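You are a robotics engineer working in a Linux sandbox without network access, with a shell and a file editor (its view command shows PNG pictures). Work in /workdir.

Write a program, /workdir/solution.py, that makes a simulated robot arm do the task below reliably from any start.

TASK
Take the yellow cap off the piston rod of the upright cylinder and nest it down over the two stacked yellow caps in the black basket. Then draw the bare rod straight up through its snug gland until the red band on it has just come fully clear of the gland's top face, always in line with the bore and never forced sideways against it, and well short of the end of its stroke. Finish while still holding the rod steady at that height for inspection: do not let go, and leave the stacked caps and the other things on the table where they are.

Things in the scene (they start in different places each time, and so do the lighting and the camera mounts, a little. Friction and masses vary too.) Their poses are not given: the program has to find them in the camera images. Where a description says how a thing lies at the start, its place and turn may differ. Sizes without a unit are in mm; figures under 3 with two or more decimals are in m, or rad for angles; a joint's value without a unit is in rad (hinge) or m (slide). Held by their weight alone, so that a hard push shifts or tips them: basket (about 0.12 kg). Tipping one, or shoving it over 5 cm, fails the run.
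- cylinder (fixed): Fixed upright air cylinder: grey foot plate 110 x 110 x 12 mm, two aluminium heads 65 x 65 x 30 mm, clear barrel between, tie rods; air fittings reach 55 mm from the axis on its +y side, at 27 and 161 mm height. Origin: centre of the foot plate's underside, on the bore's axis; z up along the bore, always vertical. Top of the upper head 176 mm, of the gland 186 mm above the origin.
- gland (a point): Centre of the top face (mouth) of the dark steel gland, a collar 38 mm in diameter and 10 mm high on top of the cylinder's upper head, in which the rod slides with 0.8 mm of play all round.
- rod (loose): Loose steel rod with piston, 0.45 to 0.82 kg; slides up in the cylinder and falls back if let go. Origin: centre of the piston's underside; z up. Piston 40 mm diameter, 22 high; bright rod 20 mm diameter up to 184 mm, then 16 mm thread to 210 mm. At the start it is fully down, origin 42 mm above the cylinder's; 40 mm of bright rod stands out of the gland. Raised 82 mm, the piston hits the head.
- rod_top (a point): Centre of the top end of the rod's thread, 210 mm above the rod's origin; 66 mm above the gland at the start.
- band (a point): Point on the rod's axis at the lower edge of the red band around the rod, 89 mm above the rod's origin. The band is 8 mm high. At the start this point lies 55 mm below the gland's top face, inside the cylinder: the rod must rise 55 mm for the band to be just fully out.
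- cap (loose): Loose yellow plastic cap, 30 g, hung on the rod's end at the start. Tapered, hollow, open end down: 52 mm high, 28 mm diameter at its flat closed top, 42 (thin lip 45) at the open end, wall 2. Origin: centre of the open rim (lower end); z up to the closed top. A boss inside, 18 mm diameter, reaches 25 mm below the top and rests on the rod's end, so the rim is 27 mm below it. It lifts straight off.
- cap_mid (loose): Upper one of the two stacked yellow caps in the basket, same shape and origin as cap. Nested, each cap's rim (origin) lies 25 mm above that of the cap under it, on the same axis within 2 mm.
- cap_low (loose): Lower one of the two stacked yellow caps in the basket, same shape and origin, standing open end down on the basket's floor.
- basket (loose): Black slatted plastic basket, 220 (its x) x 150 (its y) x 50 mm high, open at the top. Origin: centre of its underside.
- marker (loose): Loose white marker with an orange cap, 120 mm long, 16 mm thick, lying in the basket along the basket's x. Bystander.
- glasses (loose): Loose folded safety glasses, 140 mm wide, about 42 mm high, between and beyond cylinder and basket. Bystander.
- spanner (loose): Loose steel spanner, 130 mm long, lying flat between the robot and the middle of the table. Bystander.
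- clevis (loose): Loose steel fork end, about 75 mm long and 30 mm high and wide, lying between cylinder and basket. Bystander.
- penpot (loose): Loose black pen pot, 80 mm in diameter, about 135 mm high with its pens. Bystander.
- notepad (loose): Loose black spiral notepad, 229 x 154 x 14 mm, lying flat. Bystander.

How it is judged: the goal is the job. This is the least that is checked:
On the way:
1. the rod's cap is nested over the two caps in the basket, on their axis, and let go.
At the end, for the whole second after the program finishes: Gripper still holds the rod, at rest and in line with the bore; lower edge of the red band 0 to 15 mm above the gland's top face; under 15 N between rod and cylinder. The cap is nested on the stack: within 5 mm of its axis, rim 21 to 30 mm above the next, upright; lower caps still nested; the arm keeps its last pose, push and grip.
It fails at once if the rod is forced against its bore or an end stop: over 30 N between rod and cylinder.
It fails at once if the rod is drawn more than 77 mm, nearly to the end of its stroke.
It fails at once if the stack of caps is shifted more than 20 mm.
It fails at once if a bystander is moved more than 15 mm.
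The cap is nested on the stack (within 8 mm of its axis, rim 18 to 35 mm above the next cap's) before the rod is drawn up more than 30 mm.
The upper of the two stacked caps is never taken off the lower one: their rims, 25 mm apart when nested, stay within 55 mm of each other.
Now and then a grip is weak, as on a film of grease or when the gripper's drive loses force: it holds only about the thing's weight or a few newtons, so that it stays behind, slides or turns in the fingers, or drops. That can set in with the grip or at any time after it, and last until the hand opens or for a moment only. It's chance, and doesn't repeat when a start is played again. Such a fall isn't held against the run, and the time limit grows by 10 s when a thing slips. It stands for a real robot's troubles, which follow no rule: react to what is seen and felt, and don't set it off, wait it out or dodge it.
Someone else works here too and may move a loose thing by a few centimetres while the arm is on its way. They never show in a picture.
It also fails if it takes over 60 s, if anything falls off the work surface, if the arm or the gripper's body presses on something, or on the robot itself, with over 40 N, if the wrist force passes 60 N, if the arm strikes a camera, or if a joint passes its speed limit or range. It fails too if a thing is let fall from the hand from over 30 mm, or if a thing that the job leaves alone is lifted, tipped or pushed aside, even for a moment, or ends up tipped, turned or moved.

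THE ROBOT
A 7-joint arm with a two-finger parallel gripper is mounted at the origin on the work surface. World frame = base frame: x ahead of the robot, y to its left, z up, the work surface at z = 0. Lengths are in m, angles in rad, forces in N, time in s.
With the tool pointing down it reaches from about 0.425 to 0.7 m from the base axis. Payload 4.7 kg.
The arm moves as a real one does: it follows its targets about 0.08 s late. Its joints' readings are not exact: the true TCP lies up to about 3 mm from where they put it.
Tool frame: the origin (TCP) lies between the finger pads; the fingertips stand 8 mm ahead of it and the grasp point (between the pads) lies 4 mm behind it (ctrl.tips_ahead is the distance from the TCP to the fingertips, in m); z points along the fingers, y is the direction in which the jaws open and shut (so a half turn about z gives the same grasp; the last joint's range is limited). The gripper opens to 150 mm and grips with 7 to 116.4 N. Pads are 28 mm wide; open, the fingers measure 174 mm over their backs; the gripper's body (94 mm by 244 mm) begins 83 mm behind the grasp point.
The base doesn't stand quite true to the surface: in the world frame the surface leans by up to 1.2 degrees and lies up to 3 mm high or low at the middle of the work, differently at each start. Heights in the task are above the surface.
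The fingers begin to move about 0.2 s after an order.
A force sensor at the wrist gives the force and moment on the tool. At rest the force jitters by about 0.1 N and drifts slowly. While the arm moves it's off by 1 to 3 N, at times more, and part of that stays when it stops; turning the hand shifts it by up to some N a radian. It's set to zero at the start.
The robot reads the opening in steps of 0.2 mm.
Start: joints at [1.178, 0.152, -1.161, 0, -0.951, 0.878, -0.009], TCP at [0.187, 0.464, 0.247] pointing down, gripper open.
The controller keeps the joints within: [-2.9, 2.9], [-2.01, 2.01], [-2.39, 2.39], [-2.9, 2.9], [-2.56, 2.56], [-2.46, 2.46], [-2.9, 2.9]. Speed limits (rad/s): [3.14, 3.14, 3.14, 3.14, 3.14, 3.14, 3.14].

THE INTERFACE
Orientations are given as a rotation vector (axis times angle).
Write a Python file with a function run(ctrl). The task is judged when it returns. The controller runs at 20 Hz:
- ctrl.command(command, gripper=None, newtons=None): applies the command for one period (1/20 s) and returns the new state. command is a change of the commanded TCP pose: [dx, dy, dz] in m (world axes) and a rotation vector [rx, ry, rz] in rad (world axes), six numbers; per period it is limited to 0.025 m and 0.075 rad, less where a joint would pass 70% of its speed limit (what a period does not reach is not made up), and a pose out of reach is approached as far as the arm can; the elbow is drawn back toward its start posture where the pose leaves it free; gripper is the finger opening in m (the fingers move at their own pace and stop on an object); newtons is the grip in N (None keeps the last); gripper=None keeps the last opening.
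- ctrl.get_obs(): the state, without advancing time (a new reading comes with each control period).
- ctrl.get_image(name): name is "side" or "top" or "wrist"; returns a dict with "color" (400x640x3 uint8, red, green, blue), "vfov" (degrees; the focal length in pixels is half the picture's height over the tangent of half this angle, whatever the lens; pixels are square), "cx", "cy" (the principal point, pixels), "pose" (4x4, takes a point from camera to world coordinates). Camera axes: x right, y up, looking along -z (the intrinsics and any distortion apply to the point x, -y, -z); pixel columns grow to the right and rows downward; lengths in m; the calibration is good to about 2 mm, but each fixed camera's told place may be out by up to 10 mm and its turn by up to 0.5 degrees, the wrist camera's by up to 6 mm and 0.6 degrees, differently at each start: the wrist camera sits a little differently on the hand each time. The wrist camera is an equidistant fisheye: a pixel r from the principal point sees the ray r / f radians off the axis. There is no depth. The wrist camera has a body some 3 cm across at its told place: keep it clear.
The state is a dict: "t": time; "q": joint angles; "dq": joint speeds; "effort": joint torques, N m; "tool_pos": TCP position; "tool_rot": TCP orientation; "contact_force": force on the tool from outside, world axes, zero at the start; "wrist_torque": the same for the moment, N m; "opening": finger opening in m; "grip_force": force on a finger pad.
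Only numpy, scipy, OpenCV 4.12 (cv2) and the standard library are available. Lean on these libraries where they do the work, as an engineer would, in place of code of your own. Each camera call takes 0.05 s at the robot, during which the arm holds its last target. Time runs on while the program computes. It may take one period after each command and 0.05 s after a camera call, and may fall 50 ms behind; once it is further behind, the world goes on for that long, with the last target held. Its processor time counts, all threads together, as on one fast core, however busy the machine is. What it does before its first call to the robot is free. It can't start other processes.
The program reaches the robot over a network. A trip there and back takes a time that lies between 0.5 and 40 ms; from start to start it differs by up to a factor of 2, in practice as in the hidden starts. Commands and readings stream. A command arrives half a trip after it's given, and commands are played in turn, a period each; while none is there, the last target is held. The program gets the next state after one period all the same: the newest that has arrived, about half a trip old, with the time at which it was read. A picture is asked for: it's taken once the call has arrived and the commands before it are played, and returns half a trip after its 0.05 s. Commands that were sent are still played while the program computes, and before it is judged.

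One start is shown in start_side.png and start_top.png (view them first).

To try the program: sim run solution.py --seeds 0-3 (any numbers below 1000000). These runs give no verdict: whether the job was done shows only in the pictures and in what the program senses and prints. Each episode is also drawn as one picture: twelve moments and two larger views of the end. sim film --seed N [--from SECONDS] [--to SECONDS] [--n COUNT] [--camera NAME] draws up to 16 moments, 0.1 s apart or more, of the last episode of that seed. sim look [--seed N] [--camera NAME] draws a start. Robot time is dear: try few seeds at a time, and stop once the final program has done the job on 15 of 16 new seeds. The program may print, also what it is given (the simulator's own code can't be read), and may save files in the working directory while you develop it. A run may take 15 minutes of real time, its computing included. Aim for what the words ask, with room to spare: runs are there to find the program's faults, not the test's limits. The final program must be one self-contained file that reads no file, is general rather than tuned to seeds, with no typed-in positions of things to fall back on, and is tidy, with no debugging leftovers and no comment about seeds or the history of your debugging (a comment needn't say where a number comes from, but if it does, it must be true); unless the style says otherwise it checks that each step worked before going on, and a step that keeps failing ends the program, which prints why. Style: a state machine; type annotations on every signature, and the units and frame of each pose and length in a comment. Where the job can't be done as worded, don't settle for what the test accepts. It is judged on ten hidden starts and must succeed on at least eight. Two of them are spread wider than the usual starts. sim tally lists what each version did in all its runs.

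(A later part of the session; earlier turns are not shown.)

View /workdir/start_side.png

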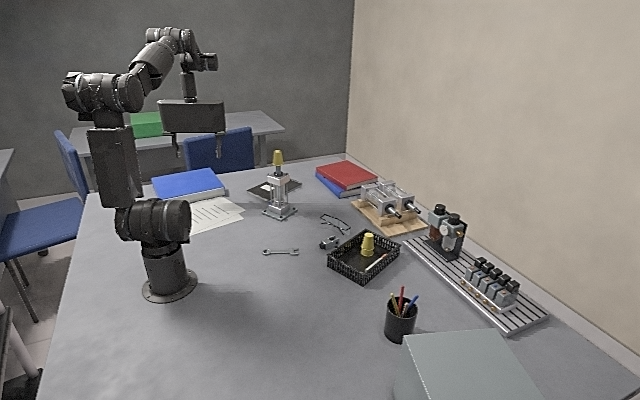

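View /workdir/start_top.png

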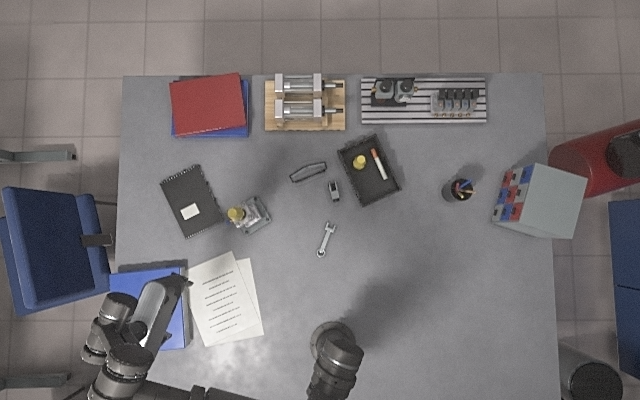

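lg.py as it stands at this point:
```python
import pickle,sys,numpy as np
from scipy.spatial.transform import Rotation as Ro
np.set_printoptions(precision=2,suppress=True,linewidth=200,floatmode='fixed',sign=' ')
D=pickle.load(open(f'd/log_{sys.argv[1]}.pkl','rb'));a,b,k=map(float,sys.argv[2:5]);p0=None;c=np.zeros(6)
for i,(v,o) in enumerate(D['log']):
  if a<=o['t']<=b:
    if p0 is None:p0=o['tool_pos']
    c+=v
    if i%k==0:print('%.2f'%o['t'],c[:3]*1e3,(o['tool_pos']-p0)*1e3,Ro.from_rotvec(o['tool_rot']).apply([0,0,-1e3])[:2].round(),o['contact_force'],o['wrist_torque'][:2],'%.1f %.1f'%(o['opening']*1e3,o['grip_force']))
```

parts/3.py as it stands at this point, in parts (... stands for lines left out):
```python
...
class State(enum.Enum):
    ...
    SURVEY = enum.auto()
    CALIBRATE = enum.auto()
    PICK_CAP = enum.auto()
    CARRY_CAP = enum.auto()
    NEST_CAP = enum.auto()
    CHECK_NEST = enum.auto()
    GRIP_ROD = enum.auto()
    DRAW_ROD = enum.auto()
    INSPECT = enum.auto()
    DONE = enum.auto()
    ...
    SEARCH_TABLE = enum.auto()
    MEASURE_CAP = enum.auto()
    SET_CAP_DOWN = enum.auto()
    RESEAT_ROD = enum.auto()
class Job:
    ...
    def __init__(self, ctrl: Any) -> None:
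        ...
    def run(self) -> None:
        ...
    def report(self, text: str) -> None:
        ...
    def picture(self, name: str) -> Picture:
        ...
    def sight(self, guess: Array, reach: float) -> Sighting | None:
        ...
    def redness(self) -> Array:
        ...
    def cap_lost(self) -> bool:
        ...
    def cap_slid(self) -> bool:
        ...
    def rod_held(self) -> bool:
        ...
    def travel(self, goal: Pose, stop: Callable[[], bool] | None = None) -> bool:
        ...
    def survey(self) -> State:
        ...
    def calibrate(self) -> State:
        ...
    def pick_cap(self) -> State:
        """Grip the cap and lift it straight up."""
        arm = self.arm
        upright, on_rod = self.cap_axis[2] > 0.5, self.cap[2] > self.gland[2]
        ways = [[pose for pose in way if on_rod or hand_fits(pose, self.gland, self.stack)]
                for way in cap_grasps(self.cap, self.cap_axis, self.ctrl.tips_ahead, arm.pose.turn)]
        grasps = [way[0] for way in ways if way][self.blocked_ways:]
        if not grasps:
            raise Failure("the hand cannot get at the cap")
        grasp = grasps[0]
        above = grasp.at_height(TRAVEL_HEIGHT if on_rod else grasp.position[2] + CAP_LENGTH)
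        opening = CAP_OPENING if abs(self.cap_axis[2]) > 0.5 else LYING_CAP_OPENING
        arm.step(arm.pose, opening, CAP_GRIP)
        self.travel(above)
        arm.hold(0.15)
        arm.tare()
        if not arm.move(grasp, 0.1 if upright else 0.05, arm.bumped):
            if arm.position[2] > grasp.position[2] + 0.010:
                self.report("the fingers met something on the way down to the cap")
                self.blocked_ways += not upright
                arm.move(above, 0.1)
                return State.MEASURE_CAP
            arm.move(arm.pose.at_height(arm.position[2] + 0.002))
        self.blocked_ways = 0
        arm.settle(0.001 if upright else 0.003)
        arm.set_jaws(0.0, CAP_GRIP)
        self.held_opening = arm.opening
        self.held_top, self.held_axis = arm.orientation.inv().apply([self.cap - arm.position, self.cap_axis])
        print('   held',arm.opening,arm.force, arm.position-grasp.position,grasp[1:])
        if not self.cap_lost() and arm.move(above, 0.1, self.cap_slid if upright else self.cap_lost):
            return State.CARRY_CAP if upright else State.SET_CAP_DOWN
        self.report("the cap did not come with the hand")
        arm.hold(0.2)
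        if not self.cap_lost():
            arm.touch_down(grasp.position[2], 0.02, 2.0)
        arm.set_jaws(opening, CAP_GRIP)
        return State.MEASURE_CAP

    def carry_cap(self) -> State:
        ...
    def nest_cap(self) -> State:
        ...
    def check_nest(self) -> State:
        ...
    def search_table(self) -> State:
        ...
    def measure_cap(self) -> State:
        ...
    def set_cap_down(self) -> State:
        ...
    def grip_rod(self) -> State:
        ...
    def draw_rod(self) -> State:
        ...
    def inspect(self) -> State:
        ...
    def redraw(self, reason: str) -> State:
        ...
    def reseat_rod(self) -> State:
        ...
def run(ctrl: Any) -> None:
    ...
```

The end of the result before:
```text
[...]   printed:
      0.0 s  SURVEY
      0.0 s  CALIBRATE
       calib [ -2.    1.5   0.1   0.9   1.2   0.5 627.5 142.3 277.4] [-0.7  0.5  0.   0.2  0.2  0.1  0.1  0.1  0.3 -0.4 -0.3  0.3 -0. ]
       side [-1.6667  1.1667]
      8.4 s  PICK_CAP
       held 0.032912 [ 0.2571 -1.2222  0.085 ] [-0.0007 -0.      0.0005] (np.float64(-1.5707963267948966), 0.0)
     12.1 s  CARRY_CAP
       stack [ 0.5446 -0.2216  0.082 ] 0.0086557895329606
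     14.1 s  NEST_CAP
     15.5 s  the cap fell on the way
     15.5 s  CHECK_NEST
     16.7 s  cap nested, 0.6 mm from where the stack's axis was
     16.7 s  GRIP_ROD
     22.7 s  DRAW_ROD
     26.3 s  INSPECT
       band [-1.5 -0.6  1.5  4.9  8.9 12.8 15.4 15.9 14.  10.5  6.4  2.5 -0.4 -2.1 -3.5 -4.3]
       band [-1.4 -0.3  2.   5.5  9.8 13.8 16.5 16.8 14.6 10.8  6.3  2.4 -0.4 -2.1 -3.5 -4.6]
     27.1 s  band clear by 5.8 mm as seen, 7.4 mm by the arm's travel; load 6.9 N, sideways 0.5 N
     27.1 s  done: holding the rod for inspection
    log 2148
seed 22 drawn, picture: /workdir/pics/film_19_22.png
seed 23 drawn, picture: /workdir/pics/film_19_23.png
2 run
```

```bash
cd /workdir; python3 lg.py 7040 24.0 25.2 2; python3 lg.py 7040 29.4 30.6 2;python3 -c "
import pickle,cv2,numpy as np
D=pickle.load(open('d/log_7040.pkl','rb'))
cv2.imwrite('d/m.png',np.hstack([cv2.resize([im for n,im,o in D['im'] if n=='wrist' and o['t']<b][-1]['color'][:180,230:430,::-1],None,fx=2,fy=2) for b in (15,22,28,33)]))"
```

View /workdir/d/m.png

```text
24.09 [ 0.00  0.00 -2.26] [ 0.09 -0.19 -0.89] [-275.00  444.00] [-0.41  0.40  3.34] [ 0.81  0.48] 46.0 0.0
24.19 [ 0.00  0.00 -5.32] [ 0.12 -0.63 -3.30] [-274.00  444.00] [-0.18  0.34  3.37] [ 0.81  0.50] 46.0 0.0
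24.29 [ 0.00  0.00 -9.06] [ 0.16 -0.81 -6.42] [-274.00  445.00] [ 0.25  1.40  3.22] [ 0.82  0.48] 46.0 0.0
24.39 [  0.00   0.00 -13.34] [  0.16  -0.90 -10.20] [-274.00  445.00] [ 0.26  0.40  2.94] [ 0.82  0.49] 46.0 0.0
24.49 [  0.00   0.00 -18.01] [  0.15  -0.93 -14.50] [-274.00  445.00] [ 0.09  1.04  2.94] [ 0.81  0.50] 46.0 0.0
24.59 [  0.00   0.00 -22.90] [ -0.31  -1.51 -18.67] [-273.00  447.00] [-2.35  1.00  6.65] [ 0.37  0.63] 46.0 1.3
24.69 [  0.00   0.00 -27.84] [ -0.34  -1.28 -23.52] [-273.00  446.00] [-1.45  0.41  5.91] [ 0.41  0.58] 46.0 1.2
24.79 [  0.00   0.00 -32.64] [ -0.28  -0.60 -29.04] [-274.00  445.00] [-0.66  0.91  2.86] [ 0.77  0.57] 46.0 0.2
24.89 [  0.00   0.00 -37.14] [  0.18  -1.28 -33.20] [-274.00  446.00] [-0.55  0.01  7.95] [ 0.29  0.24] 46.0 1.8
24.99 [  0.00   0.00 -38.62] [  0.68  -2.81 -36.38] [-274.00  449.00] [-0.43 -0.67 11.70] [-0.05 -0.01] 46.0 3.2
25.09 [  0.00   0.00 -34.05] [  1.09  -3.79 -38.13] [-273.00  449.00] [-2.27  0.11  7.67] [ 0.35  0.48] 46.0 2.2
25.19 [  0.00   0.00 -25.96] [  1.94  -3.80 -38.09] [-273.00  448.00] [ 0.64  0.43  3.19] [ 0.73  0.26] 46.0 0.7
29.46 [ 0.00  0.00  0.00] [ 0.84  0.65  0.13] [-1.00 -1.00] [ 0.44  0.70  3.27] [ 0.09 -0.02] 46.0 0.0
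29.56 [ 0.00  0.00  0.00] [ 0.58  0.88 -0.59] [-1.00 -1.00] [-0.07  0.91  2.63] [ 0.07  0.04] 46.0 0.0
29.66 [ 0.00 -0.00 -0.12] [ 0.30  0.97 -1.29] [-1.00 -0.00] [ 0.02  0.64  2.81] [ 0.07  0.03] 46.0 0.0
29.76 [ 0.00 -0.00 -1.05] [ 0.20  1.05 -1.89] [-0.00 -0.00] [ 0.07  0.82  2.96] [ 0.05  0.03] 46.0 0.0
29.86 [ 0.00 -0.00 -2.89] [ 0.17  1.07 -3.09] [-0.00 -0.00] [ 0.08  0.58  3.14] [ 0.06  0.03] 46.0 0.0
29.96 [ 0.00 -0.00 -5.56] [ 0.09  1.05 -5.14] [-0.00 -0.00] [-0.35  1.08  3.64] [ 0.06  0.04] 46.0 0.0
30.06 [ 0.00 -0.00 -8.97] [ 0.07  1.03 -7.92] [-0.00 -0.00] [ 0.46  0.34  4.06] [ 0.06  0.03] 46.0 0.0
30.16 [  0.00  -0.00 -13.00] [  0.04   1.01 -11.42] [ 0.00 -0.00] [-0.38  0.59  3.61] [ 0.07  0.04] 46.0 0.0
30.26 [  0.00  -0.00 -17.50] [  0.01   1.02 -15.49] [ 0.00 -0.00] [ 0.32  0.00  2.76] [ 0.07  0.03] 46.0 0.0
30.36 [  0.00  -0.00 -22.30] [  0.13   0.99 -18.22] [-0.00  0.00] [-2.59 -0.75 19.63] [-0.58  0.80] 46.0 7.8
30.46 [  0.00  -0.00 -19.03] [  0.31   0.95 -18.73] [-0.00  0.00] [-4.61 -1.58 36.10] [-1.20  1.75] 46.0 16.6
30.56 [  0.00  -0.00 -11.15] [  0.33   0.96 -18.71] [-0.00 -0.00] [-4.72 -1.25 35.41] [-1.11  1.76] 46.0 16.3
```

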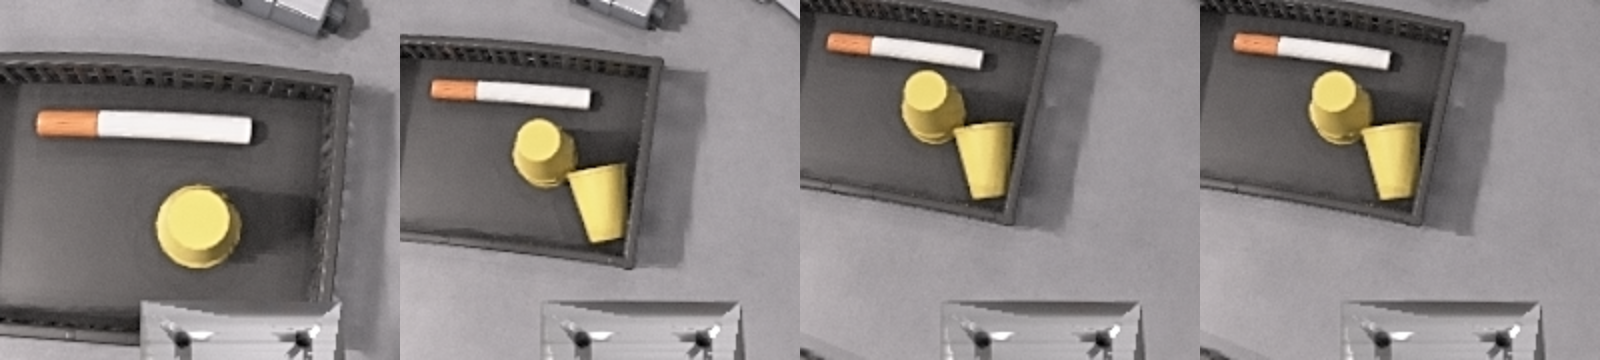

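```bash
cd /workdir; sed -i 's/0.1 if upright else 0.05, arm.bumped/0.1 if upright else 0.035, arm.bumped/' parts/3.py; cat parts/?.py | grep -v "^ *print('   " > solution.py; python3 -m pyflakes solution.py 2>&1 | head; awk 'length>120{print FILENAME": "FNR}' solution.py; sed -n 1,290p solution.py
```

```bash
cd /workdir; sed -n '/^class Job/,/# A cap that got away/p' solution.py
```

```text
"""Nest the piston rod's cap on the stack in the basket, then draw the rod until its band shows.

Lengths are in m, angles in rad, forces in N and times in s unless a comment says otherwise.
The world frame is the robot's base frame. A cap's position is the centre of its closed top.
"""
from __future__ import annotations

import enum
import itertools
from collections import Counter
from typing import Any, Callable, NamedTuple

import cv2
import numpy as np
from scipy import ndimage
from scipy.optimize import least_squares
from scipy.spatial.transform import Rotation

Array = np.ndarray
UP = np.array([0.0, 0.0, 1.0])  # world frame
SIDEWAYS = np.array([1.0, 1.0, 0.0])  # flags the level axes of the world frame
PERIOD = 0.05  # s

# The arm, m.
SHOULDER_HEIGHT = 0.241  # world z
HAND_LENGTH = 0.354  # from the wrist to the TCP
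WRIST_REACH = 0.815  # from the shoulder, short of a straight elbow
PAD_GIVE = 0.003  # by which the opening reads less than the width of a gripped cap

# Sizes of the parts, m.
CAP_LENGTH = 0.052
CAP_TOP_RADIUS = 0.014
CAP_RIM_RADIUS = 0.022
NEST_PITCH = 0.025
ROD_RADIUS = 0.010
THREAD_RADIUS = 0.008
CYLINDER_RADIUS = 0.055  # with its fittings
BAND_WIDTH = 0.008
BAND_DEPTH = 0.055  # of the band's lower edge under the gland's face, rod down
CAP_TAPER = (CAP_RIM_RADIUS - CAP_TOP_RADIUS) / CAP_LENGTH  # m of radius per m of length

# Heights above the work surface, m.
GLAND_HEIGHT = 0.186
HUNG_CAP_HEIGHT = 0.277
STACK_HEIGHT = 0.082  # with an allowance for the basket's floor

# The plan.
TRAVEL_HEIGHT = 0.315  # m, world z of the TCP: the fingers and a held cap clear the rod
STACK_VIEW_HEIGHT = 0.19  # m, world z of the TCP: the gripper's body still clears the rod
VIEW_OFFSET = np.array([0.095, 0.0, 0.0])  # m, tool frame, target to TCP: a bracket hides the jaws
CAP_GRIP_DEPTH = 0.024  # m, fingertips below the cap's top
ROD_GRIP_HEIGHT = 0.020  # m, fingertips above the gland's face
BAND_CLEARANCE = 0.007  # m, wanted between the gland's face and the band's lower edge
BAND_SEEN_MIN, BAND_SEEN_MAX = 0.0035, 0.0125  # m, clearances that the side camera must confirm
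BAND_SCAN = np.arange(-0.010, 0.035, 0.0005)  # m above the gland's face: where to look for the band
LIGHT_GRIP, CAP_GRIP, ROD_GRIP = 7.0, 15.0, 50.0  # N
CAP_OPENING, LYING_CAP_OPENING, ROD_OPENING = 0.065, 0.046, 0.040  # m between the jaws on approach
WORK_TURN = -np.pi / 2  # rad, see Pose: the gripper's narrow side faces the neighbouring things
PICK_TILT, PLACE_TILT = 0.55, 0.87  # rad, to opposite sides: the swing that rights a fallen cap
MIN_LIKENESS = 10.0  # grey levels, see cap_likeness
LAST_REGRIP = 47.0  # s, after which a small slip is made up without a fresh grip
MAX_REGRIPS = 3  # of the rod
MAX_VISITS = 5  # to any one state


class Failure(Exception):
    """The job cannot go on; the message says why."""


# ---------------------------------------------------------------- vision

class Picture:
    """A camera image with its geometry. Points are in m, world frame; pixels are (column, row)."""

    def __init__(self, image: dict[str, Any], fisheye: bool, mount: Array) -> None:
        """mount: correction to the told pose, shift (m) and turn (rad) in the camera frame."""
        self.rgb = image["color"]
        self.fisheye = fisheye
        self.focal = 0.5 * self.rgb.shape[0] / np.tan(np.radians(image["vfov"]) / 2)  # px
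        self.centre = np.array([image["cx"], image["cy"]])  # px
        self.told = np.asarray(image["pose"])  # camera to world, m
        self.origin, self.axes = mounted(self.told, mount)

    def project(self, points: Array) -> Array:
        """Pixels at which the points are seen."""
        local = (points - self.origin) @ self.axes * [1, -1, -1]
        off_axis = np.hypot(local[..., :1], local[..., 1:2]) + 1e-12
        scale = np.arctan2(off_axis, local[..., 2:]) / off_axis if self.fisheye else 1 / local[..., 2:]
        return self.centre + self.focal * scale * local[..., :2]

    def locate(self, pixels: Array, height: float) -> Array:
        """Points where the pixels' rays meet the level plane at world z = height (m)."""
        flat = (pixels - self.centre) / self.focal
        angle = np.linalg.norm(flat, axis=-1, keepdims=True) + 1e-12
        depth = angle / np.tan(angle) if self.fisheye else np.ones_like(angle)
        rays = (np.concatenate([flat, depth], axis=-1) * [1, -1, -1]) @ self.axes.T
        return self.origin + rays * (height - self.origin[2]) / rays[..., 2:]

    def sample(self, points: Array) -> Array:
        """Colours seen at a two-dimensional grid of points."""
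        pixels = self.project(points).astype(np.float32)
        return cv2.remap(self.rgb, pixels, None, cv2.INTER_CUBIC).astype(np.float32)


class Sighting(NamedTuple):
    """A cap's top as one picture shows it, at an assumed height."""

    picture: Picture
    centre: Array  # m, world frame
    radius: float  # m


def mounted(told: Array, mount: Array) -> tuple[Array, Array]:
    """A camera's origin (m) and axes in the world frame, once its mount is corrected."""
    axes = told[:3, :3]
    return told[:3, 3] + axes @ mount[:3], axes @ cv2.Rodrigues(mount[3:])[0]


def yellowness(rgb: Array) -> Array:
    """How yellow colours are, in grey levels: high on the caps, low on grey, wood and orange."""
    red, green, blue = cv2.split(rgb.astype(np.float32))
    return np.minimum(red, green) - blue - 0.7 * np.abs(red - green)


def is_yellow(rgb: Array) -> Array:
    """Which pixels have the caps' colour, in light or shade."""
    return yellowness(rgb) > 2 + 0.1 * rgb[..., 0]


def bearing(vector: Array) -> float:
    """Direction (rad about z) of a vector in the world frame."""
    return float(np.arctan2(vector[1], vector[0]))


def compass(count: int) -> Array:
    """Evenly spread unit vectors in a plane."""
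    angles = np.linspace(0, 2 * np.pi, count, endpoint=False)
    return np.column_stack([np.cos(angles), np.sin(angles)])


def level_grid(centre: Array, reach: float, step: float) -> Array:
    """Square grid of points at the height of centre (m, world frame)."""
    ticks = np.arange(-reach, reach + step / 2, step)
    x, y = np.meshgrid(ticks, ticks)
    return centre + np.dstack([x, y, np.zeros_like(x)])


def edge_field(colours: Array, softness: float) -> Array:
    """Squared complex gradients, which count an edge by its direction whichever side is brighter.
    They saturate above softness (grey levels a pixel, squared)."""
    down, right = np.gradient(colours, axis=(0, 1))
    edges = ((right + 1j * down) ** 2).sum(axis=2)
    return edges / (np.abs(edges) + softness)


def likeliest_cap_top(picture: Picture, guess: Array, reach: float) -> Array | None:
    """Point (m, world frame) within reach (m) of guess, and level with it, that is best
    encircled by edges at a cap top's radius and is yellow inside."""
    step = 0.0007  # m
    grid = level_grid(guess, reach + CAP_TOP_RADIUS, step)
    colours = cv2.GaussianBlur(picture.sample(grid), (0, 0), 1.0)
    x, y, _ = cv2.split(level_grid(np.zeros(3), 23 * step, step))
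    disc = (np.hypot(x, y) < CAP_TOP_RADIUS).astype(np.float32)
    yellow = cv2.filter2D(yellowness(colours), -1, disc / disc.sum(), borderType=cv2.BORDER_CONSTANT)
    if yellow.max() < 12:
        return None
    edges = edge_field(colours, 10)
    ring = np.exp(2j * np.arctan2(y, x) - ((np.hypot(x, y) - CAP_TOP_RADIUS) / step) ** 2)
    score = cv2.filter2D(edges.real, -1, ring.real) + cv2.filter2D(edges.imag, -1, ring.imag)
    _, _, _, (column, row) = cv2.minMaxLoc(score * yellow * (yellow > 0.75 * yellow.max()))
    return grid[row, column]


def find_cap_top(picture: Picture, guess: Array, reach: float) -> Sighting | None:
    """A cap's flat top, taken to be level with guess (m, world frame) and within reach (m) of it.
    The walls lose their colour at a grazing view, so the top's edge is measured, not the outline."""
    centre = likeliest_cap_top(picture, guess, reach)
    if centre is None:
        return None
    radius = CAP_TOP_RADIUS
    spokes = np.pad(compass(60), ((0, 0), (0, 1)))
    design = spokes + UP  # takes a shift in x and y and a change of radius to edge offsets
    for window in (1.8, 1.2):  # mm to each side of the present circle
        offsets = np.arange(-window, window, 0.1)  # mm
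        colours = picture.sample(centre + spokes[:, None] * (radius + offsets / 1000)[:, None])
        slope = np.gradient(cv2.GaussianBlur(colours, (13, 1), 2.5), axis=1)
        edges = offsets[np.linalg.norm(slope, axis=2).argmax(axis=1)]
        fit = least_squares(lambda x: design @ x - edges, np.zeros(3), loss="cauchy", f_scale=0.3, ftol=1e-3)
        centre, radius = centre + np.append(fit.x[:2], 0) / 1000, radius + fit.x[2] / 1000
    plausible = np.mean(np.abs(fit.fun) < 0.5) > 0.55 and abs(radius / CAP_TOP_RADIUS - 1) < 0.11
    return Sighting(picture, centre, radius) if plausible else None


def cap_likeness(rgb: Array) -> Array:
    """Yellowness (grey levels) of cap-sized patches in a fixed camera, over that of their surroundings."""
    yellow = np.maximum(yellowness(rgb), 0)
    return cv2.GaussianBlur(yellow, (0, 0), 2.5) - cv2.blur(yellow, (25, 25))


def likeness_near(picture: Picture, point: Array) -> float:
    """Greatest cap_likeness within a fixed camera's error of a point (m, world frame)."""
    patch = cv2.getRectSubPix(picture.rgb, (41, 41), tuple(np.round(picture.project(point))))
    return float(cap_likeness(patch)[12:-12, 12:-12].max())


def cap_pixels(top: Picture) -> Array:
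    """Up to two pixels, best first, at which the top camera sees a cap in or near the arm's reach."""
    score = cap_likeness(top.rgb)
    rows, columns = np.nonzero((score > MIN_LIKENESS) & (score == cv2.dilate(score, np.ones((11, 11)))))
    pixels = np.column_stack([columns, rows])[np.argsort(-score[rows, columns])]
    radii = np.linalg.norm(top.locate(pixels, STACK_HEIGHT)[:, :2], axis=1)  # m from the base's axis
    return pixels[(radii > 0.25) & (radii < 0.85)][:2]


def rough_positions(top: Picture, side: Picture) -> Array | None:
    """Rough positions (m, world frame) of the hung cap and of the stack's upper cap. The top
    camera finds both and the side camera tells which lies at which height."""
    pixels = cap_pixels(top)
    if len(pixels) < 2:
        return None
    inset = CAP_LENGTH / 4  # m from a cap's top down to the middle of what shows from above
    options = [np.array([top.locate(cap, HUNG_CAP_HEIGHT - inset), top.locate(stack, STACK_HEIGHT - inset)])
               for cap, stack in (pixels, pixels[::-1])]
    best = max(options, key=lambda points: sum(likeness_near(side, point - inset * UP) for point in points))
    return best + inset * UP


def fit_mount(sightings: list[Sighting]) -> tuple[Array, Array] | None:
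    """Wrist camera's mount correction (m and rad, camera frame) and a cap's position (m, world
    frame), from sightings of the cap at several turns of the hand."""
    guess = np.mean([sighting.centre for sighting in sightings], axis=0)

    def residuals(x: Array) -> Array:
        terms = [x[:3] / 0.003, x[3:6] / 0.005, (x[8:] - guess[2]) / 0.004]  # prior spreads
        for picture, point, _ in sightings:
            origin, axes = mounted(picture.told, x[:6])
            ray = axes @ picture.axes.T @ (point - picture.origin)
            terms.append((origin + ray * (x[8] - origin[2]) / ray[2] - x[6:])[:2] / 0.0003)
        return np.concatenate(terms)

    fit = least_squares(residuals, np.concatenate([np.zeros(6), guess]), method="lm")
    return (fit.x[:6], fit.x[6:]) if np.abs(fit.fun).max() < 4 else None


def cap_outline(top: Array, axis: Array) -> Array:
    """Points round both ends of a cap whose top faces along the unit vector axis (m, world frame)."""
    across = np.linalg.svd(axis[None])[2][1:]
    circle = compass(32) @ across
    return np.vstack([top + CAP_TOP_RADIUS * circle, top - CAP_LENGTH * axis + CAP_RIM_RADIUS * circle])


def hull(pixels: Array) -> Array:
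    """Convex polygon, in whole pixels, round the given ones."""
    return cv2.convexHull(np.round(pixels).astype(np.int32))


def aim_error(side: Picture, cap: Array) -> Array:
    """How far (px) from its predicted place the side camera sees the hung cap (m, world frame).
    Colour finds the cap; it bleeds between pixels, so edges in brightness then place it."""
    size, zoom, margin = 52, 6, 10  # px, subpixels a pixel, px
    outline = side.project(cap_outline(cap, UP))
    middle = np.round(outline.mean(axis=0)) + 0.5
    patch = cv2.resize(cv2.getRectSubPix(side.rgb, (size, size), tuple(middle)).astype(np.float32),
                       None, fx=zoom, fy=zoom, interpolation=cv2.INTER_CUBIC)
    model = np.zeros((zoom * (size - 2 * margin),) * 2, np.float32)
    cv2.fillConvexPoly(model, hull(zoom * (outline - middle) + (len(model) - 1) / 2), 1.0)
    by_colour = cv2.matchTemplate(patch[..., 1] - patch[..., 2], model, cv2.TM_CCOEFF_NORMED)
    seen = edge_field(patch, 30)
    wanted = edge_field(cv2.GaussianBlur(model, (0, 0), 3)[..., None], 1)
    by_edges = sum(cv2.matchTemplate(part(seen), part(wanted), cv2.TM_CCORR) for part in (np.real, np.imag))
    return np.array(cv2.minMaxLoc(by_edges * np.maximum(by_colour, 0) ** 2)[3]) / zoom - margin


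def rod_redness(side: Picture, gland: Array) -> Array:
    """Redness (grey levels) of the rod's near side at BAND_SCAN above the gland (m, world frame)."""
    facing = bearing(side.origin - gland) + np.linspace(-0.7, 0.7, 7)
    front = 0.85 * ROD_RADIUS * np.column_stack([np.cos(facing), np.sin(facing), np.zeros(7)])
    colours = side.sample(gland + front + BAND_SCAN[:, None, None] * UP)
    return (colours[..., 0] - colours[..., 1]).mean(axis=1)


def band_clearance(gain: Array) -> float | None:
    """Height (m) of the band's lower edge above the gland, from the gain in rod_redness since
    the rod was down. None if no band shows."""
    gain = ndimage.gaussian_filter1d(gain, 3)
    gain -= np.percentile(gain, 30)
    if gain.max() < 3.5:
        return None
    peaks, _ = ndimage.label(gain > gain.max() / 2)
    weights = (gain - gain.max() / 2) * (peaks == peaks[gain.argmax()])
```

```text
class Job:
    """The state machine and what it knows of the scene."""

    def __init__(self, ctrl: Any) -> None:
        self.ctrl = ctrl
        self.arm = Arm(ctrl)
        self.parked = self.arm.pose.at_height(TRAVEL_HEIGHT)  # out of the fixed cameras' way
        self.mount = np.zeros(6)  # m and rad, camera frame: correction to the wrist camera's pose
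        self.side_error = np.zeros(2)  # px: see aim_error
        self.top, self.side = self.picture("top"), self.picture("side")  # taken with the arm parked
        self.cap = self.stack = self.gland = np.full(3, np.nan)  # m, world frame, once seen
        self.cap_axis = UP  # world frame, from the rim to the top
        self.floor = 0.0  # m, world z of the cap's lowest point
        self.blocked_ways = 0  # ways of grasping the cap in which the fingers met an obstacle
        self.held_top, self.held_axis = np.zeros(3), -UP  # m, tool frame: the cap in the hand
        self.held_opening = 0.0  # m between the jaws when the cap was gripped
        self.stack_radius = CAP_TOP_RADIUS  # m: apparent radius of the stack's top before nesting
        self.felt_seat = False  # whether the cap was still held when it met its seat
        self.bare_redness = np.zeros_like(BAND_SCAN)  # rod_redness with the rod down
        self.rod_start = 0.0  # m, world z of the TCP when the rod was gripped
        self.rod_goal = 0.0  # m, world z of the TCP at which the band should be clear
        self.visits: Counter[State] = Counter()

    def run(self) -> None:
        """Step through the states until the job is done."""
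        state = State.SURVEY
        while state is not State.DONE:
            self.visits[state] += 1
            if self.visits[state] > MAX_VISITS:
                raise Failure(f"{state.name} keeps failing")
            self.report(state.name)
            state = getattr(self, state.name.lower())()

    # Sensing.

    def report(self, text: str) -> None:
        """Print a line with the time."""
        print(f"{self.arm.state['t']:5.1f} s  {text}")

    def picture(self, name: str) -> Picture:
        """A new picture from the named camera, with the corrections known so far."""
        wrist = name == "wrist"
        picture = Picture(self.ctrl.get_image(name), wrist, self.mount if wrist else np.zeros(6))
        if name == "side":
            picture.centre += self.side_error
        return picture

    def sight(self, guess: Array, reach: float) -> Sighting | None:
        """Look with the wrist camera for a cap's top within reach (m) of guess (m, world frame)."""
        for _ in range(3):
            sighting = find_cap_top(self.picture("wrist"), guess, reach)
            if sighting is not None:
                return sighting
        return None

    def redness(self) -> Array:
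        """rod_redness, averaged over several pictures."""
        return np.mean([rod_redness(self.picture("side"), self.gland) for _ in range(4)], axis=0)

    def cap_lost(self) -> bool:
        """Whether the jaws have closed further than they can on a cap."""
        return self.arm.opening < 2 * CAP_TOP_RADIUS - 0.003

    def cap_slid(self) -> bool:
        """Whether the jaws have followed the cap's taper since it was gripped."""
        return self.arm.opening < self.held_opening - 0.001

    def rod_held(self) -> bool:
        """Whether the jaws are firmly shut on the bright part of the rod."""
        on_rod = 2 * THREAD_RADIUS + 0.001 < self.arm.opening < 2 * ROD_RADIUS + 0.002
        return on_rod and self.arm.state["grip_force"] > 0.9 * ROD_GRIP

    def travel(self, goal: Pose, stop: Callable[[], bool] | None = None) -> bool:
        """Go up, across and down to goal, or straight there if it is close by. False if stop() cut it short."""
        if np.linalg.norm(goal.position - self.arm.pose.position) < 0.12:
            return self.arm.move(goal, stop=stop)
        legs = (self.arm.pose.at_height(TRAVEL_HEIGHT)._replace(tilt=0.0),
                goal.at_height(TRAVEL_HEIGHT)._replace(tilt=0.0), goal)
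        return all(self.arm.move(leg, stop=stop) for leg in legs)

    # The cap.

    def survey(self) -> State:
        """Find the cap and the stack roughly with the fixed cameras."""
        found = rough_positions(self.top, self.side)
        if found is None:
            self.report("the cap and the stack do not both show")
            self.top, self.side = self.picture("top"), self.picture("side")
            return State.SURVEY
        self.cap, self.stack = found
        return State.CALIBRATE

    def calibrate(self) -> State:
        """View the cap from three sides, which fixes both it and the wrist camera's mount."""
        self.arm.step(self.arm.pose, CAP_OPENING, CAP_GRIP)
        turns = sorted((-WORK_TURN, 0.0, WORK_TURN), reverse=bool(self.arm.pose.turn > WORK_TURN / 2))
        sightings = []
        for turn in turns:
            for extra in (0.0, 0.3):  # a second try stands further off
                self.travel(view_of(self.cap, TRAVEL_HEIGHT, turn).shifted(extra * VIEW_OFFSET))
                self.arm.settle(0.002, 0.2)
                sighting = self.sight(self.cap, 0.04)
                if sighting is not None:
                    sightings.append(sighting)
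                    self.cap = sighting.centre
                    break
        fitted = fit_mount(sightings) if len(sightings) > 1 else None
        if fitted is None:
            self.report("the wrist camera's views of the cap do not agree")
            return State.CALIBRATE
        self.mount, self.cap = fitted
        self.gland = self.cap - (HUNG_CAP_HEIGHT - GLAND_HEIGHT) * UP
        self.floor = self.cap[2] - CAP_LENGTH
        self.side_error = aim_error(self.side, self.cap)
        return State.PICK_CAP

    def pick_cap(self) -> State:
        """Grip the cap and lift it straight up."""
        arm = self.arm
        upright, on_rod = self.cap_axis[2] > 0.5, self.cap[2] > self.gland[2]
        ways = [[pose for pose in way if on_rod or hand_fits(pose, self.gland, self.stack)]
                for way in cap_grasps(self.cap, self.cap_axis, self.ctrl.tips_ahead, arm.pose.turn)]
        grasps = [way[0] for way in ways if way][self.blocked_ways:]
        if not grasps:
            raise Failure("the hand cannot get at the cap")
        grasp = grasps[0]
        above = grasp.at_height(TRAVEL_HEIGHT if on_rod else grasp.position[2] + CAP_LENGTH)
        opening = CAP_OPENING if abs(self.cap_axis[2]) > 0.5 else LYING_CAP_OPENING
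        arm.step(arm.pose, opening, CAP_GRIP)
        self.travel(above)
        arm.hold(0.15)
        arm.tare()
        if not arm.move(grasp, 0.1 if upright else 0.035, arm.bumped):
            if arm.position[2] > grasp.position[2] + 0.010:
                self.report("the fingers met something on the way down to the cap")
                self.blocked_ways += not upright
                arm.move(above, 0.1)
                return State.MEASURE_CAP
            arm.move(arm.pose.at_height(arm.position[2] + 0.002))
        self.blocked_ways = 0
        arm.settle(0.001 if upright else 0.003)
        arm.set_jaws(0.0, CAP_GRIP)
        self.held_opening = arm.opening
        self.held_top, self.held_axis = arm.orientation.inv().apply([self.cap - arm.position, self.cap_axis])
        if not self.cap_lost() and arm.move(above, 0.1, self.cap_slid if upright else self.cap_lost):
            return State.CARRY_CAP if upright else State.SET_CAP_DOWN
        self.report("the cap did not come with the hand")
        arm.hold(0.2)
        if not self.cap_lost():
            arm.touch_down(grasp.position[2], 0.02, 2.0)
        arm.set_jaws(opening, CAP_GRIP)
        return State.MEASURE_CAP

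    def carry_cap(self) -> State:
        """Carry the cap to the stack, and measure the stack last of all: it may have been moved."""
        for _ in range(3):
            view = view_of(self.stack, STACK_VIEW_HEIGHT)
            self.travel(view, self.cap_lost)
            self.arm.hold(0.25)
            if self.cap_lost():
                self.report("the cap fell on the way")
                return State.SEARCH_TABLE
            sighting = self.sight(self.stack, 0.07)
            if sighting is None:
                self.arm.move(view.shifted(VIEW_OFFSET / 2))
                self.arm.hold(0.25)
                sighting = self.sight(self.stack, 0.09)
            if sighting is not None:
                shift, self.stack = np.linalg.norm(sighting.centre - self.stack), sighting.centre
                if shift < 0.025:
                    self.stack_radius = sighting.radius
                    return State.NEST_CAP
        raise Failure("the wrist camera cannot find the stack")

    def nest_cap(self) -> State:
        """Lower the cap over the stack until it seats, and let go."""
        arm = self.arm
        before = stack_mask(self.picture("side"), self.stack)
        above = Pose(self.stack + (CAP_LENGTH + self.ctrl.tips_ahead + 0.005) * UP)
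        arm.move(above)
        arm.settle()
        arm.tare()
        if self.cap_lost():
            self.report("the cap fell on the way")
            self.felt_seat = False
            return State.CHECK_NEST
        after = stack_mask(self.picture("side"), self.stack)
        if self.visits[State.NEST_CAP] == 1 and np.sum(before & after) < 0.7 * np.sum(before | after):
            self.report("the stack seems to have moved")
            return State.CARRY_CAP
        depth = ((arm.opening + PAD_GIVE) / 2 - CAP_TOP_RADIUS) / CAP_TAPER  # m, fingertips below the cap's top
        seat = self.stack[2] + NEST_PITCH - depth + self.ctrl.tips_ahead  # m, world z of the TCP
        stopped = not arm.move(above.at_height(seat + 0.010), 0.07, lambda: self.cap_lost() or arm.bumped())
        touched = stopped or arm.touch_down(seat - 0.020, 0.015, 2.5)
        proud = arm.position[2] - seat  # m
        self.felt_seat = touched and proud < 0.016 and not self.cap_lost()
        if not self.felt_seat and not self.cap_lost():
            self.report(f"the cap caught {1000 * proud:.0f} mm above its seat" if touched else "the cap met no seat")
            arm.move(above, 0.1)
            return State.CARRY_CAP if self.visits[State.NEST_CAP] == 1 else State.SET_CAP_DOWN
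        arm.move(arm.pose.at_height(arm.position[2]))
        arm.set_jaws(CAP_OPENING, CAP_GRIP)
        return State.CHECK_NEST

    def check_nest(self) -> State:
        """See that the stack has grown by one cap, on its axis."""
        self.arm.move(self.arm.pose.at_height(STACK_VIEW_HEIGHT), 0.2)
        for extra in (0.0, 0.3):  # a second try stands further off
            self.arm.move(view_of(self.stack, STACK_VIEW_HEIGHT).shifted(extra * VIEW_OFFSET))
            self.arm.hold(0.25)
            sighting = self.sight(self.stack + NEST_PITCH * UP, 0.02)
            if sighting is None:
                continue
            offset = np.linalg.norm((sighting.centre - self.stack)[:2])  # m
            grown = sighting.radius > 0.96 * self.stack_radius  # the old top would look 8 % too small
            if offset < 0.008 and (grown or self.felt_seat):
                self.report(f"cap nested, {1000 * offset:.1f} mm from where the stack's axis was")
                return State.GRIP_ROD
        self.report("the cap is not seated on the stack")
        return State.SEARCH_TABLE

    # A cap that got away.
```

```bash
cd /workdir; sim run solution.py --seeds 100-103 | tee d/f1.txt | grep -vE ' s  [A-Z_]+$'; sim run solution.py --seeds 104-107 | tee d/f2.txt | grep -vE ' s  [A-Z_]+$'
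```

```text
seed 100: ran (32.28 s)
  peaks (forces smoothed over 0.04 s; joint_speed as a share of its limit): {'wrist_N': 9.49, 'joint_speed': 0.51}
  printed:
     20.2 s  cap nested, 1.8 mm from where the stack's axis was
     30.6 s  band clear by 8.6 mm as seen, 7.3 mm by the arm's travel; load 6.7 N, sideways 0.2 N
     30.6 s  done: holding the rod for inspection
seed 101: ran (32.41 s)
  peaks (forces smoothed over 0.04 s; joint_speed as a share of its limit): {'wrist_N': 6.91, 'joint_speed': 0.52}
  printed:
     20.3 s  cap nested, 0.5 mm from where the stack's axis was
     30.7 s  band clear by 6.6 mm as seen, 7.1 mm by the arm's travel; load 6.9 N, sideways 0.1 N
     30.7 s  done: holding the rod for inspection
seed 102: ran (33.62 s)
  peaks (forces smoothed over 0.04 s; joint_speed as a share of its limit): {'wrist_N': 12.28, 'joint_speed': 0.51}
  printed:
     21.1 s  cap nested, 1.1 mm from where the stack's axis was
     31.9 s  band clear by 6.3 mm as seen, 7.3 mm by the arm's travel; load 6.6 N, sideways 0.9 N
     31.9 s  done: holding the rod for inspection
seed 103: ran (34.82 s)
  peaks (forces smoothed over 0.04 s; joint_speed as a share of its limit): {'wrist_N': 8.56, 'joint_speed': 0.5}
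  printed:
     22.0 s  cap nested, 0.8 mm from where the stack's axis was
     33.2 s  band clear by 7.4 mm as seen, 7.3 mm by the arm's travel; load 5.2 N, sideways 0.2 N
     33.2 s  done: holding the rod for inspection
seed 100 drawn, picture: /workdir/pics/film_23_100.png
seed 101 drawn, picture: /workdir/pics/film_23_101.png
seed 102 drawn, picture: /workdir/pics/film_23_102.png
seed 103 drawn, picture: /workdir/pics/film_23_103.png
4 run
seed 104: ran (33.72 s)
  peaks (forces smoothed over 0.04 s; joint_speed as a share of its limit): {'wrist_N': 9.33, 'joint_speed': 0.51}
  printed:
     20.6 s  cap nested, 1.1 mm from where the stack's axis was
     32.0 s  band clear by 7.3 mm as seen, 7.5 mm by the arm's travel; load 5.3 N, sideways 1.3 N
     32.0 s  done: holding the rod for inspection
seed 105: ran (32.7 s)
  peaks (forces smoothed over 0.04 s; joint_speed as a share of its limit): {'wrist_N': 8.42, 'joint_speed': 0.5}
  printed:
     20.4 s  cap nested, 1.5 mm from where the stack's axis was
     31.1 s  band clear by 6.2 mm as seen, 7.3 mm by the arm's travel; load 6.8 N, sideways 0.1 N
     31.1 s  done: holding the rod for inspection
seed 106: ran (35.88 s)
  peaks (forces smoothed over 0.04 s; joint_speed as a share of its limit): {'wrist_N': 8.72, 'joint_speed': 0.51}
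  printed:
     22.6 s  cap nested, 0.7 mm from where the stack's axis was
     34.2 s  band clear by 8.4 mm as seen, 7.3 mm by the arm's travel; load 6.1 N, sideways 0.4 N
     34.2 s  done: holding the rod for inspection
seed 107: ran (31.5 s)
  peaks (forces smoothed over 0.04 s; joint_speed as a share of its limit): {'wrist_N': 8.68, 'joint_speed': 0.55}
  printed:
     19.2 s  cap nested, 1.2 mm from where the stack's axis was
     29.9 s  band clear by 7.1 mm as seen, 7.1 mm by the arm's travel; load 5.5 N, sideways 0.2 N
     29.9 s  done: holding the rod for inspection
seed 104 drawn, picture: /workdir/pics/film_27_104.png
seed 105 drawn, picture: /workdir/pics/film_27_105.png
seed 106 drawn, picture: /workdir/pics/film_27_106.png
seed 107 drawn, picture: /workdir/pics/film_27_107.png
4 run
```

```bash
cd /workdir; sim run solution.py --seeds 108-111 | tee d/f3.txt | grep -vE ' s  [A-Z_]+$'; sim run solution.py --seeds 112-115 | tee d/f4.txt | grep -vE ' s  [A-Z_]+$'
```

View /workdir/pics/film_27_106.png

```text
seed 108: ran (33.47 s)
  peaks (forces smoothed over 0.04 s; joint_speed as a share of its limit): {'wrist_N': 8.87, 'joint_speed': 0.51}
  printed:
     20.9 s  cap nested, 0.3 mm from where the stack's axis was
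     31.8 s  band clear by 7.4 mm as seen, 7.5 mm by the arm's travel; load 5.3 N, sideways 0.5 N
     31.8 s  done: holding the rod for inspection
seed 109: ran (36.82 s)
  peaks (forces smoothed over 0.04 s; joint_speed as a share of its limit): {'wrist_N': 8.57, 'joint_speed': 0.51}
  printed:
     23.8 s  cap nested, 0.9 mm from where the stack's axis was
     35.2 s  band clear by 5.2 mm as seen, 6.6 mm by the arm's travel; load 5.1 N, sideways 0.6 N
     35.2 s  done: holding the rod for inspection
seed 110: ran (33.37 s)
  peaks (forces smoothed over 0.04 s; joint_speed as a share of its limit): {'wrist_N': 8.69, 'joint_speed': 0.52}
  printed:
     20.6 s  cap nested, 0.8 mm from where the stack's axis was
     31.7 s  band clear by 7.1 mm as seen, 7.0 mm by the arm's travel; load 7.8 N, sideways 0.3 N
     31.7 s  done: holding the rod for inspection
seed 111: ran (32.03 s)
  peaks (forces smoothed over 0.04 s; joint_speed as a share of its limit): {'wrist_N': 7.95, 'joint_speed': 0.57}
  printed:
     19.5 s  cap nested, 2.3 mm from where the stack's axis was
     30.4 s  band clear by 6.1 mm as seen, 7.0 mm by the arm's travel; load 7.2 N, sideways 0.2 N
     30.4 s  done: holding the rod for inspection
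seed 108 drawn, picture: /workdir/pics/film_31_108.png
seed 109 drawn, picture: /workdir/pics/film_31_109.png
seed 110 drawn, picture: /workdir/pics/film_31_110.png
seed 111 drawn, picture: /workdir/pics/film_31_111.png
4 run
seed 112: ran (32.19 s)
  peaks (forces smoothed over 0.04 s; joint_speed as a share of its limit): {'wrist_N': 6.74, 'joint_speed': 0.5}
  printed:
     19.7 s  cap nested, 2.0 mm from where the stack's axis was
     30.5 s  band clear by 6.9 mm as seen, 7.1 mm by the arm's travel; load 6.1 N, sideways 0.2 N
     30.5 s  done: holding the rod for inspection
seed 113: ran (33.02 s)
  peaks (forces smoothed over 0.04 s; joint_speed as a share of its limit): {'wrist_N': 8.95, 'joint_speed': 0.55}
  printed:
     20.1 s  cap nested, 1.3 mm from where the stack's axis was
     31.3 s  band clear by 6.0 mm as seen, 7.0 mm by the arm's travel; load 6.6 N, sideways 0.1 N
     31.3 s  done: holding the rod for inspection
seed 114: ran (33.44 s)
  peaks (forces smoothed over 0.04 s; joint_speed as a share of its limit): {'wrist_N': 9.59, 'joint_speed': 0.53}
  printed:
     20.9 s  cap nested, 0.4 mm from where the stack's axis was
     31.8 s  band clear by 6.1 mm as seen, 7.0 mm by the arm's travel; load 7.2 N, sideways 0.2 N
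     31.8 s  done: holding the rod for inspection
seed 115: ran (35.42 s)
  peaks (forces smoothed over 0.04 s; joint_speed as a share of its limit): {'wrist_N': 11.71, 'joint_speed': 0.52}
  printed:
     22.3 s  cap nested, 0.7 mm from where the stack's axis was
     33.8 s  band clear by 5.5 mm as seen, 7.0 mm by the arm's travel; load 7.6 N, sideways 0.3 N
     33.8 s  done: holding the rod for inspection
seed 112 drawn, picture: /workdir/pics/film_35_112.png
seed 113 drawn, picture: /workdir/pics/film_35_113.png
seed 114 drawn, picture: /workdir/pics/film_35_114.png
seed 115 drawn, picture: /workdir/pics/film_35_115.png
4 run
```

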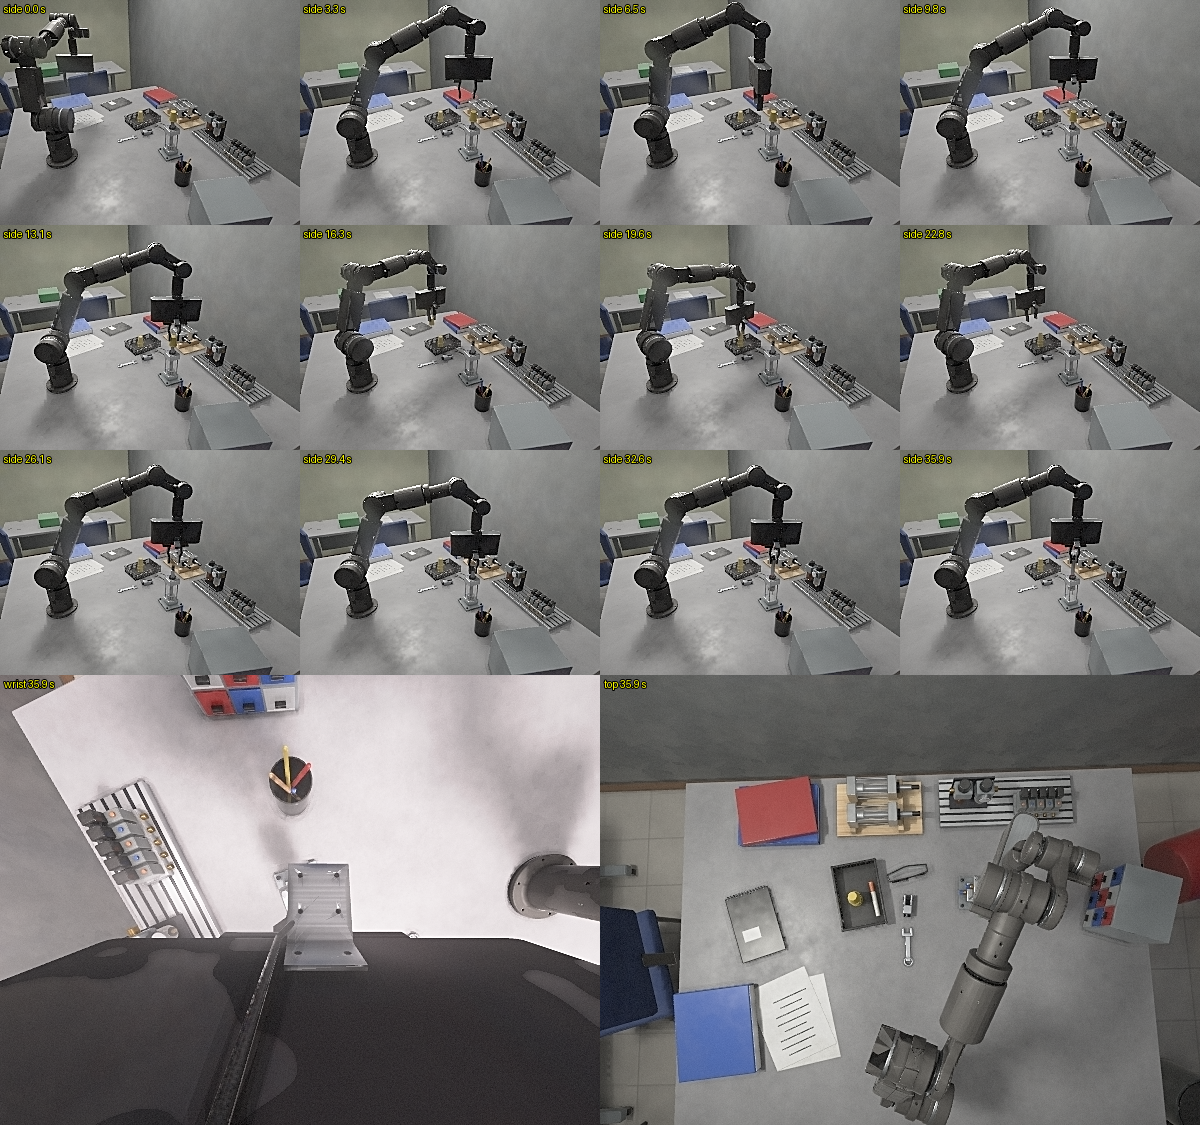

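```bash
cd /workdir; sim tally; cat d/f?.txt | grep -oE ' s  [A-Z_]+$' | sort | uniq -c; grep -n "print(\|seed\|open(" solution.py; python3 -c "
import ast,cv2,glob,numpy as np
for n in ast.walk(ast.parse(open('solution.py').read())):
  if isinstance(n,ast.FunctionDef) and (n.returns is None or any(a.annotation is None and a.arg!='self' for a in n.args.args)):print('unannotated',n.name)
I=[cv2.imread(glob.glob(f'pics/film_*_{s}.png')[0])[800:1020,700:1100] for s in range(100,116)]
cv2.imwrite('d/m.png',np.vstack([np.hstack(I[i:i+4]) for i in range(0,16,4)]))"
```

View /workdir/d/m.png

```text
version 1, probe.py: 1 runs, on seeds 0; peak wrist force 0 N, highest fall 0 mm, largest shift of a thing to be left alone 0 mm
version 2, probe.py: 2 runs, on seeds 1-2; peak wrist force 4 N, highest fall 0 mm, largest shift of a thing to be left alone 0 mm
version 3, dev.py: 2 runs, on seeds 1-2; peak wrist force 10 N, highest fall 0 mm, largest shift of a thing to be left alone 0 mm
version 4, dev.py: 4 runs, on seeds 3-6; peak wrist force 13 N, highest fall 0 mm, largest shift of a thing to be left alone 0 mm
version 5, dev.py: 3 runs, on seeds 7-9; peak wrist force 23 N, highest fall 239 mm, largest shift of a thing to be left alone 10 mm
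version 6, dev.py: 3 runs, on seeds 9-11; peak wrist force 17 N, highest fall 220 mm, largest shift of a thing to be left alone 49 mm
version 7, dev.py: 2 runs, on seeds 20-21; peak wrist force 10 N, highest fall 8 mm, largest shift of a thing to be left alone 0 mm
version 8, dev2.py: 2 runs, on seeds 22-23; peak wrist force 36 N, highest fall 30 mm, largest shift of a thing to be left alone 11 mm
version 9, solution.py as it stands: 16 runs, on seeds 100-115; peak wrist force 12 N, highest fall 0 mm, largest shift of a thing to be left alone 0 mm
     16  s  CALIBRATE
     16  s  CARRY_CAP
     16  s  CHECK_NEST
     16  s  DRAW_ROD
     16  s  GRIP_ROD
     16  s  INSPECT
     16  s  NEST_CAP
     16  s  PICK_CAP
     16  s  SURVEY
587:        print(f"{self.arm.state['t']:5.1f} s  {text}")
```

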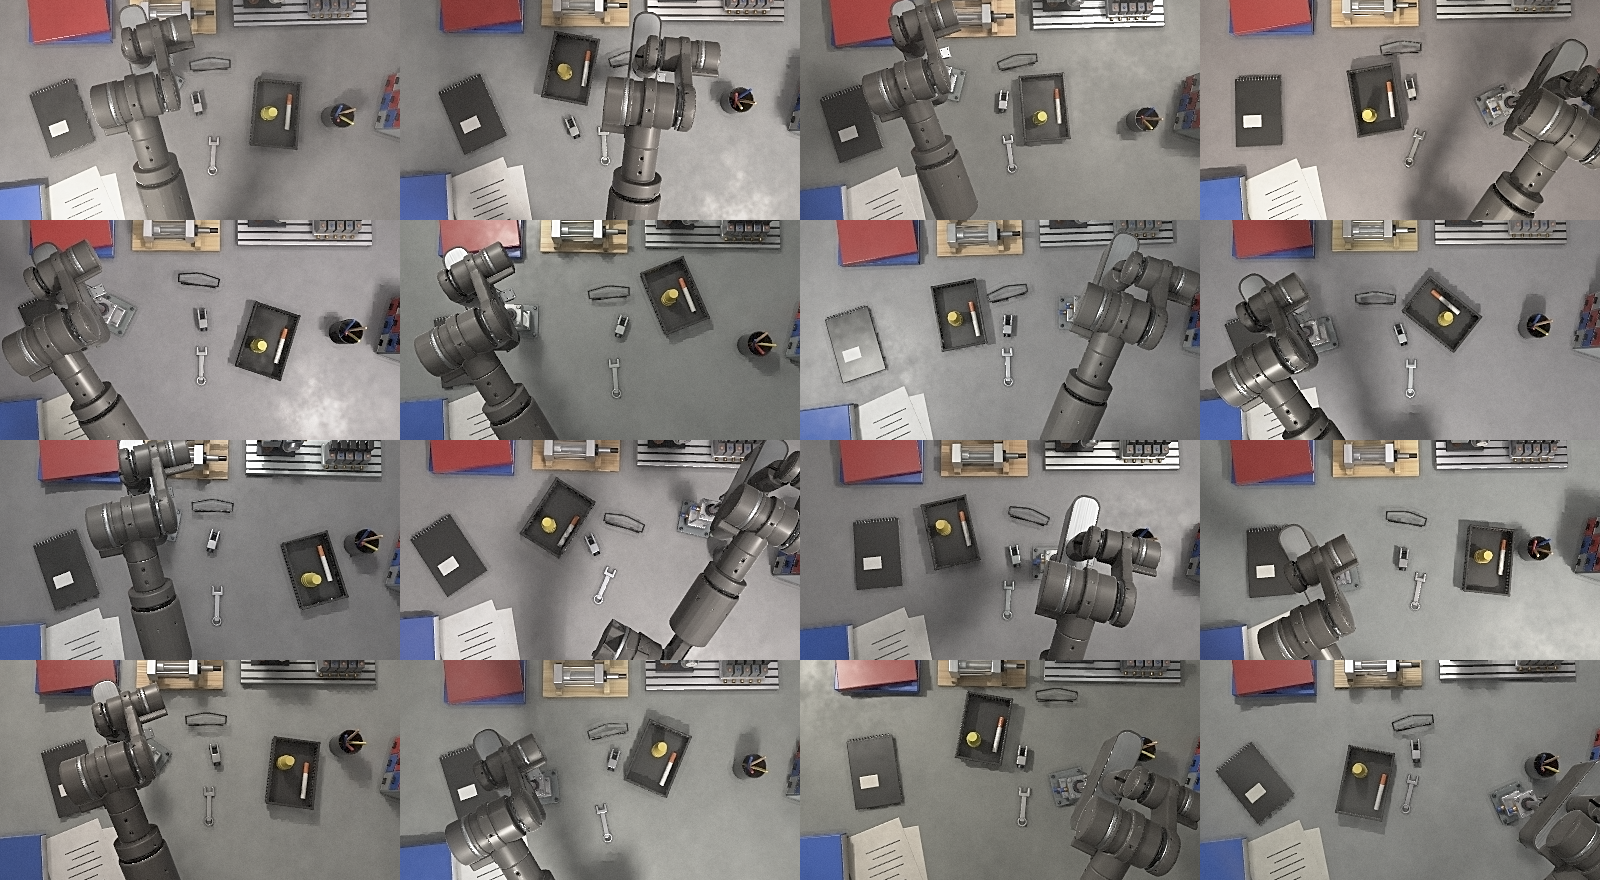

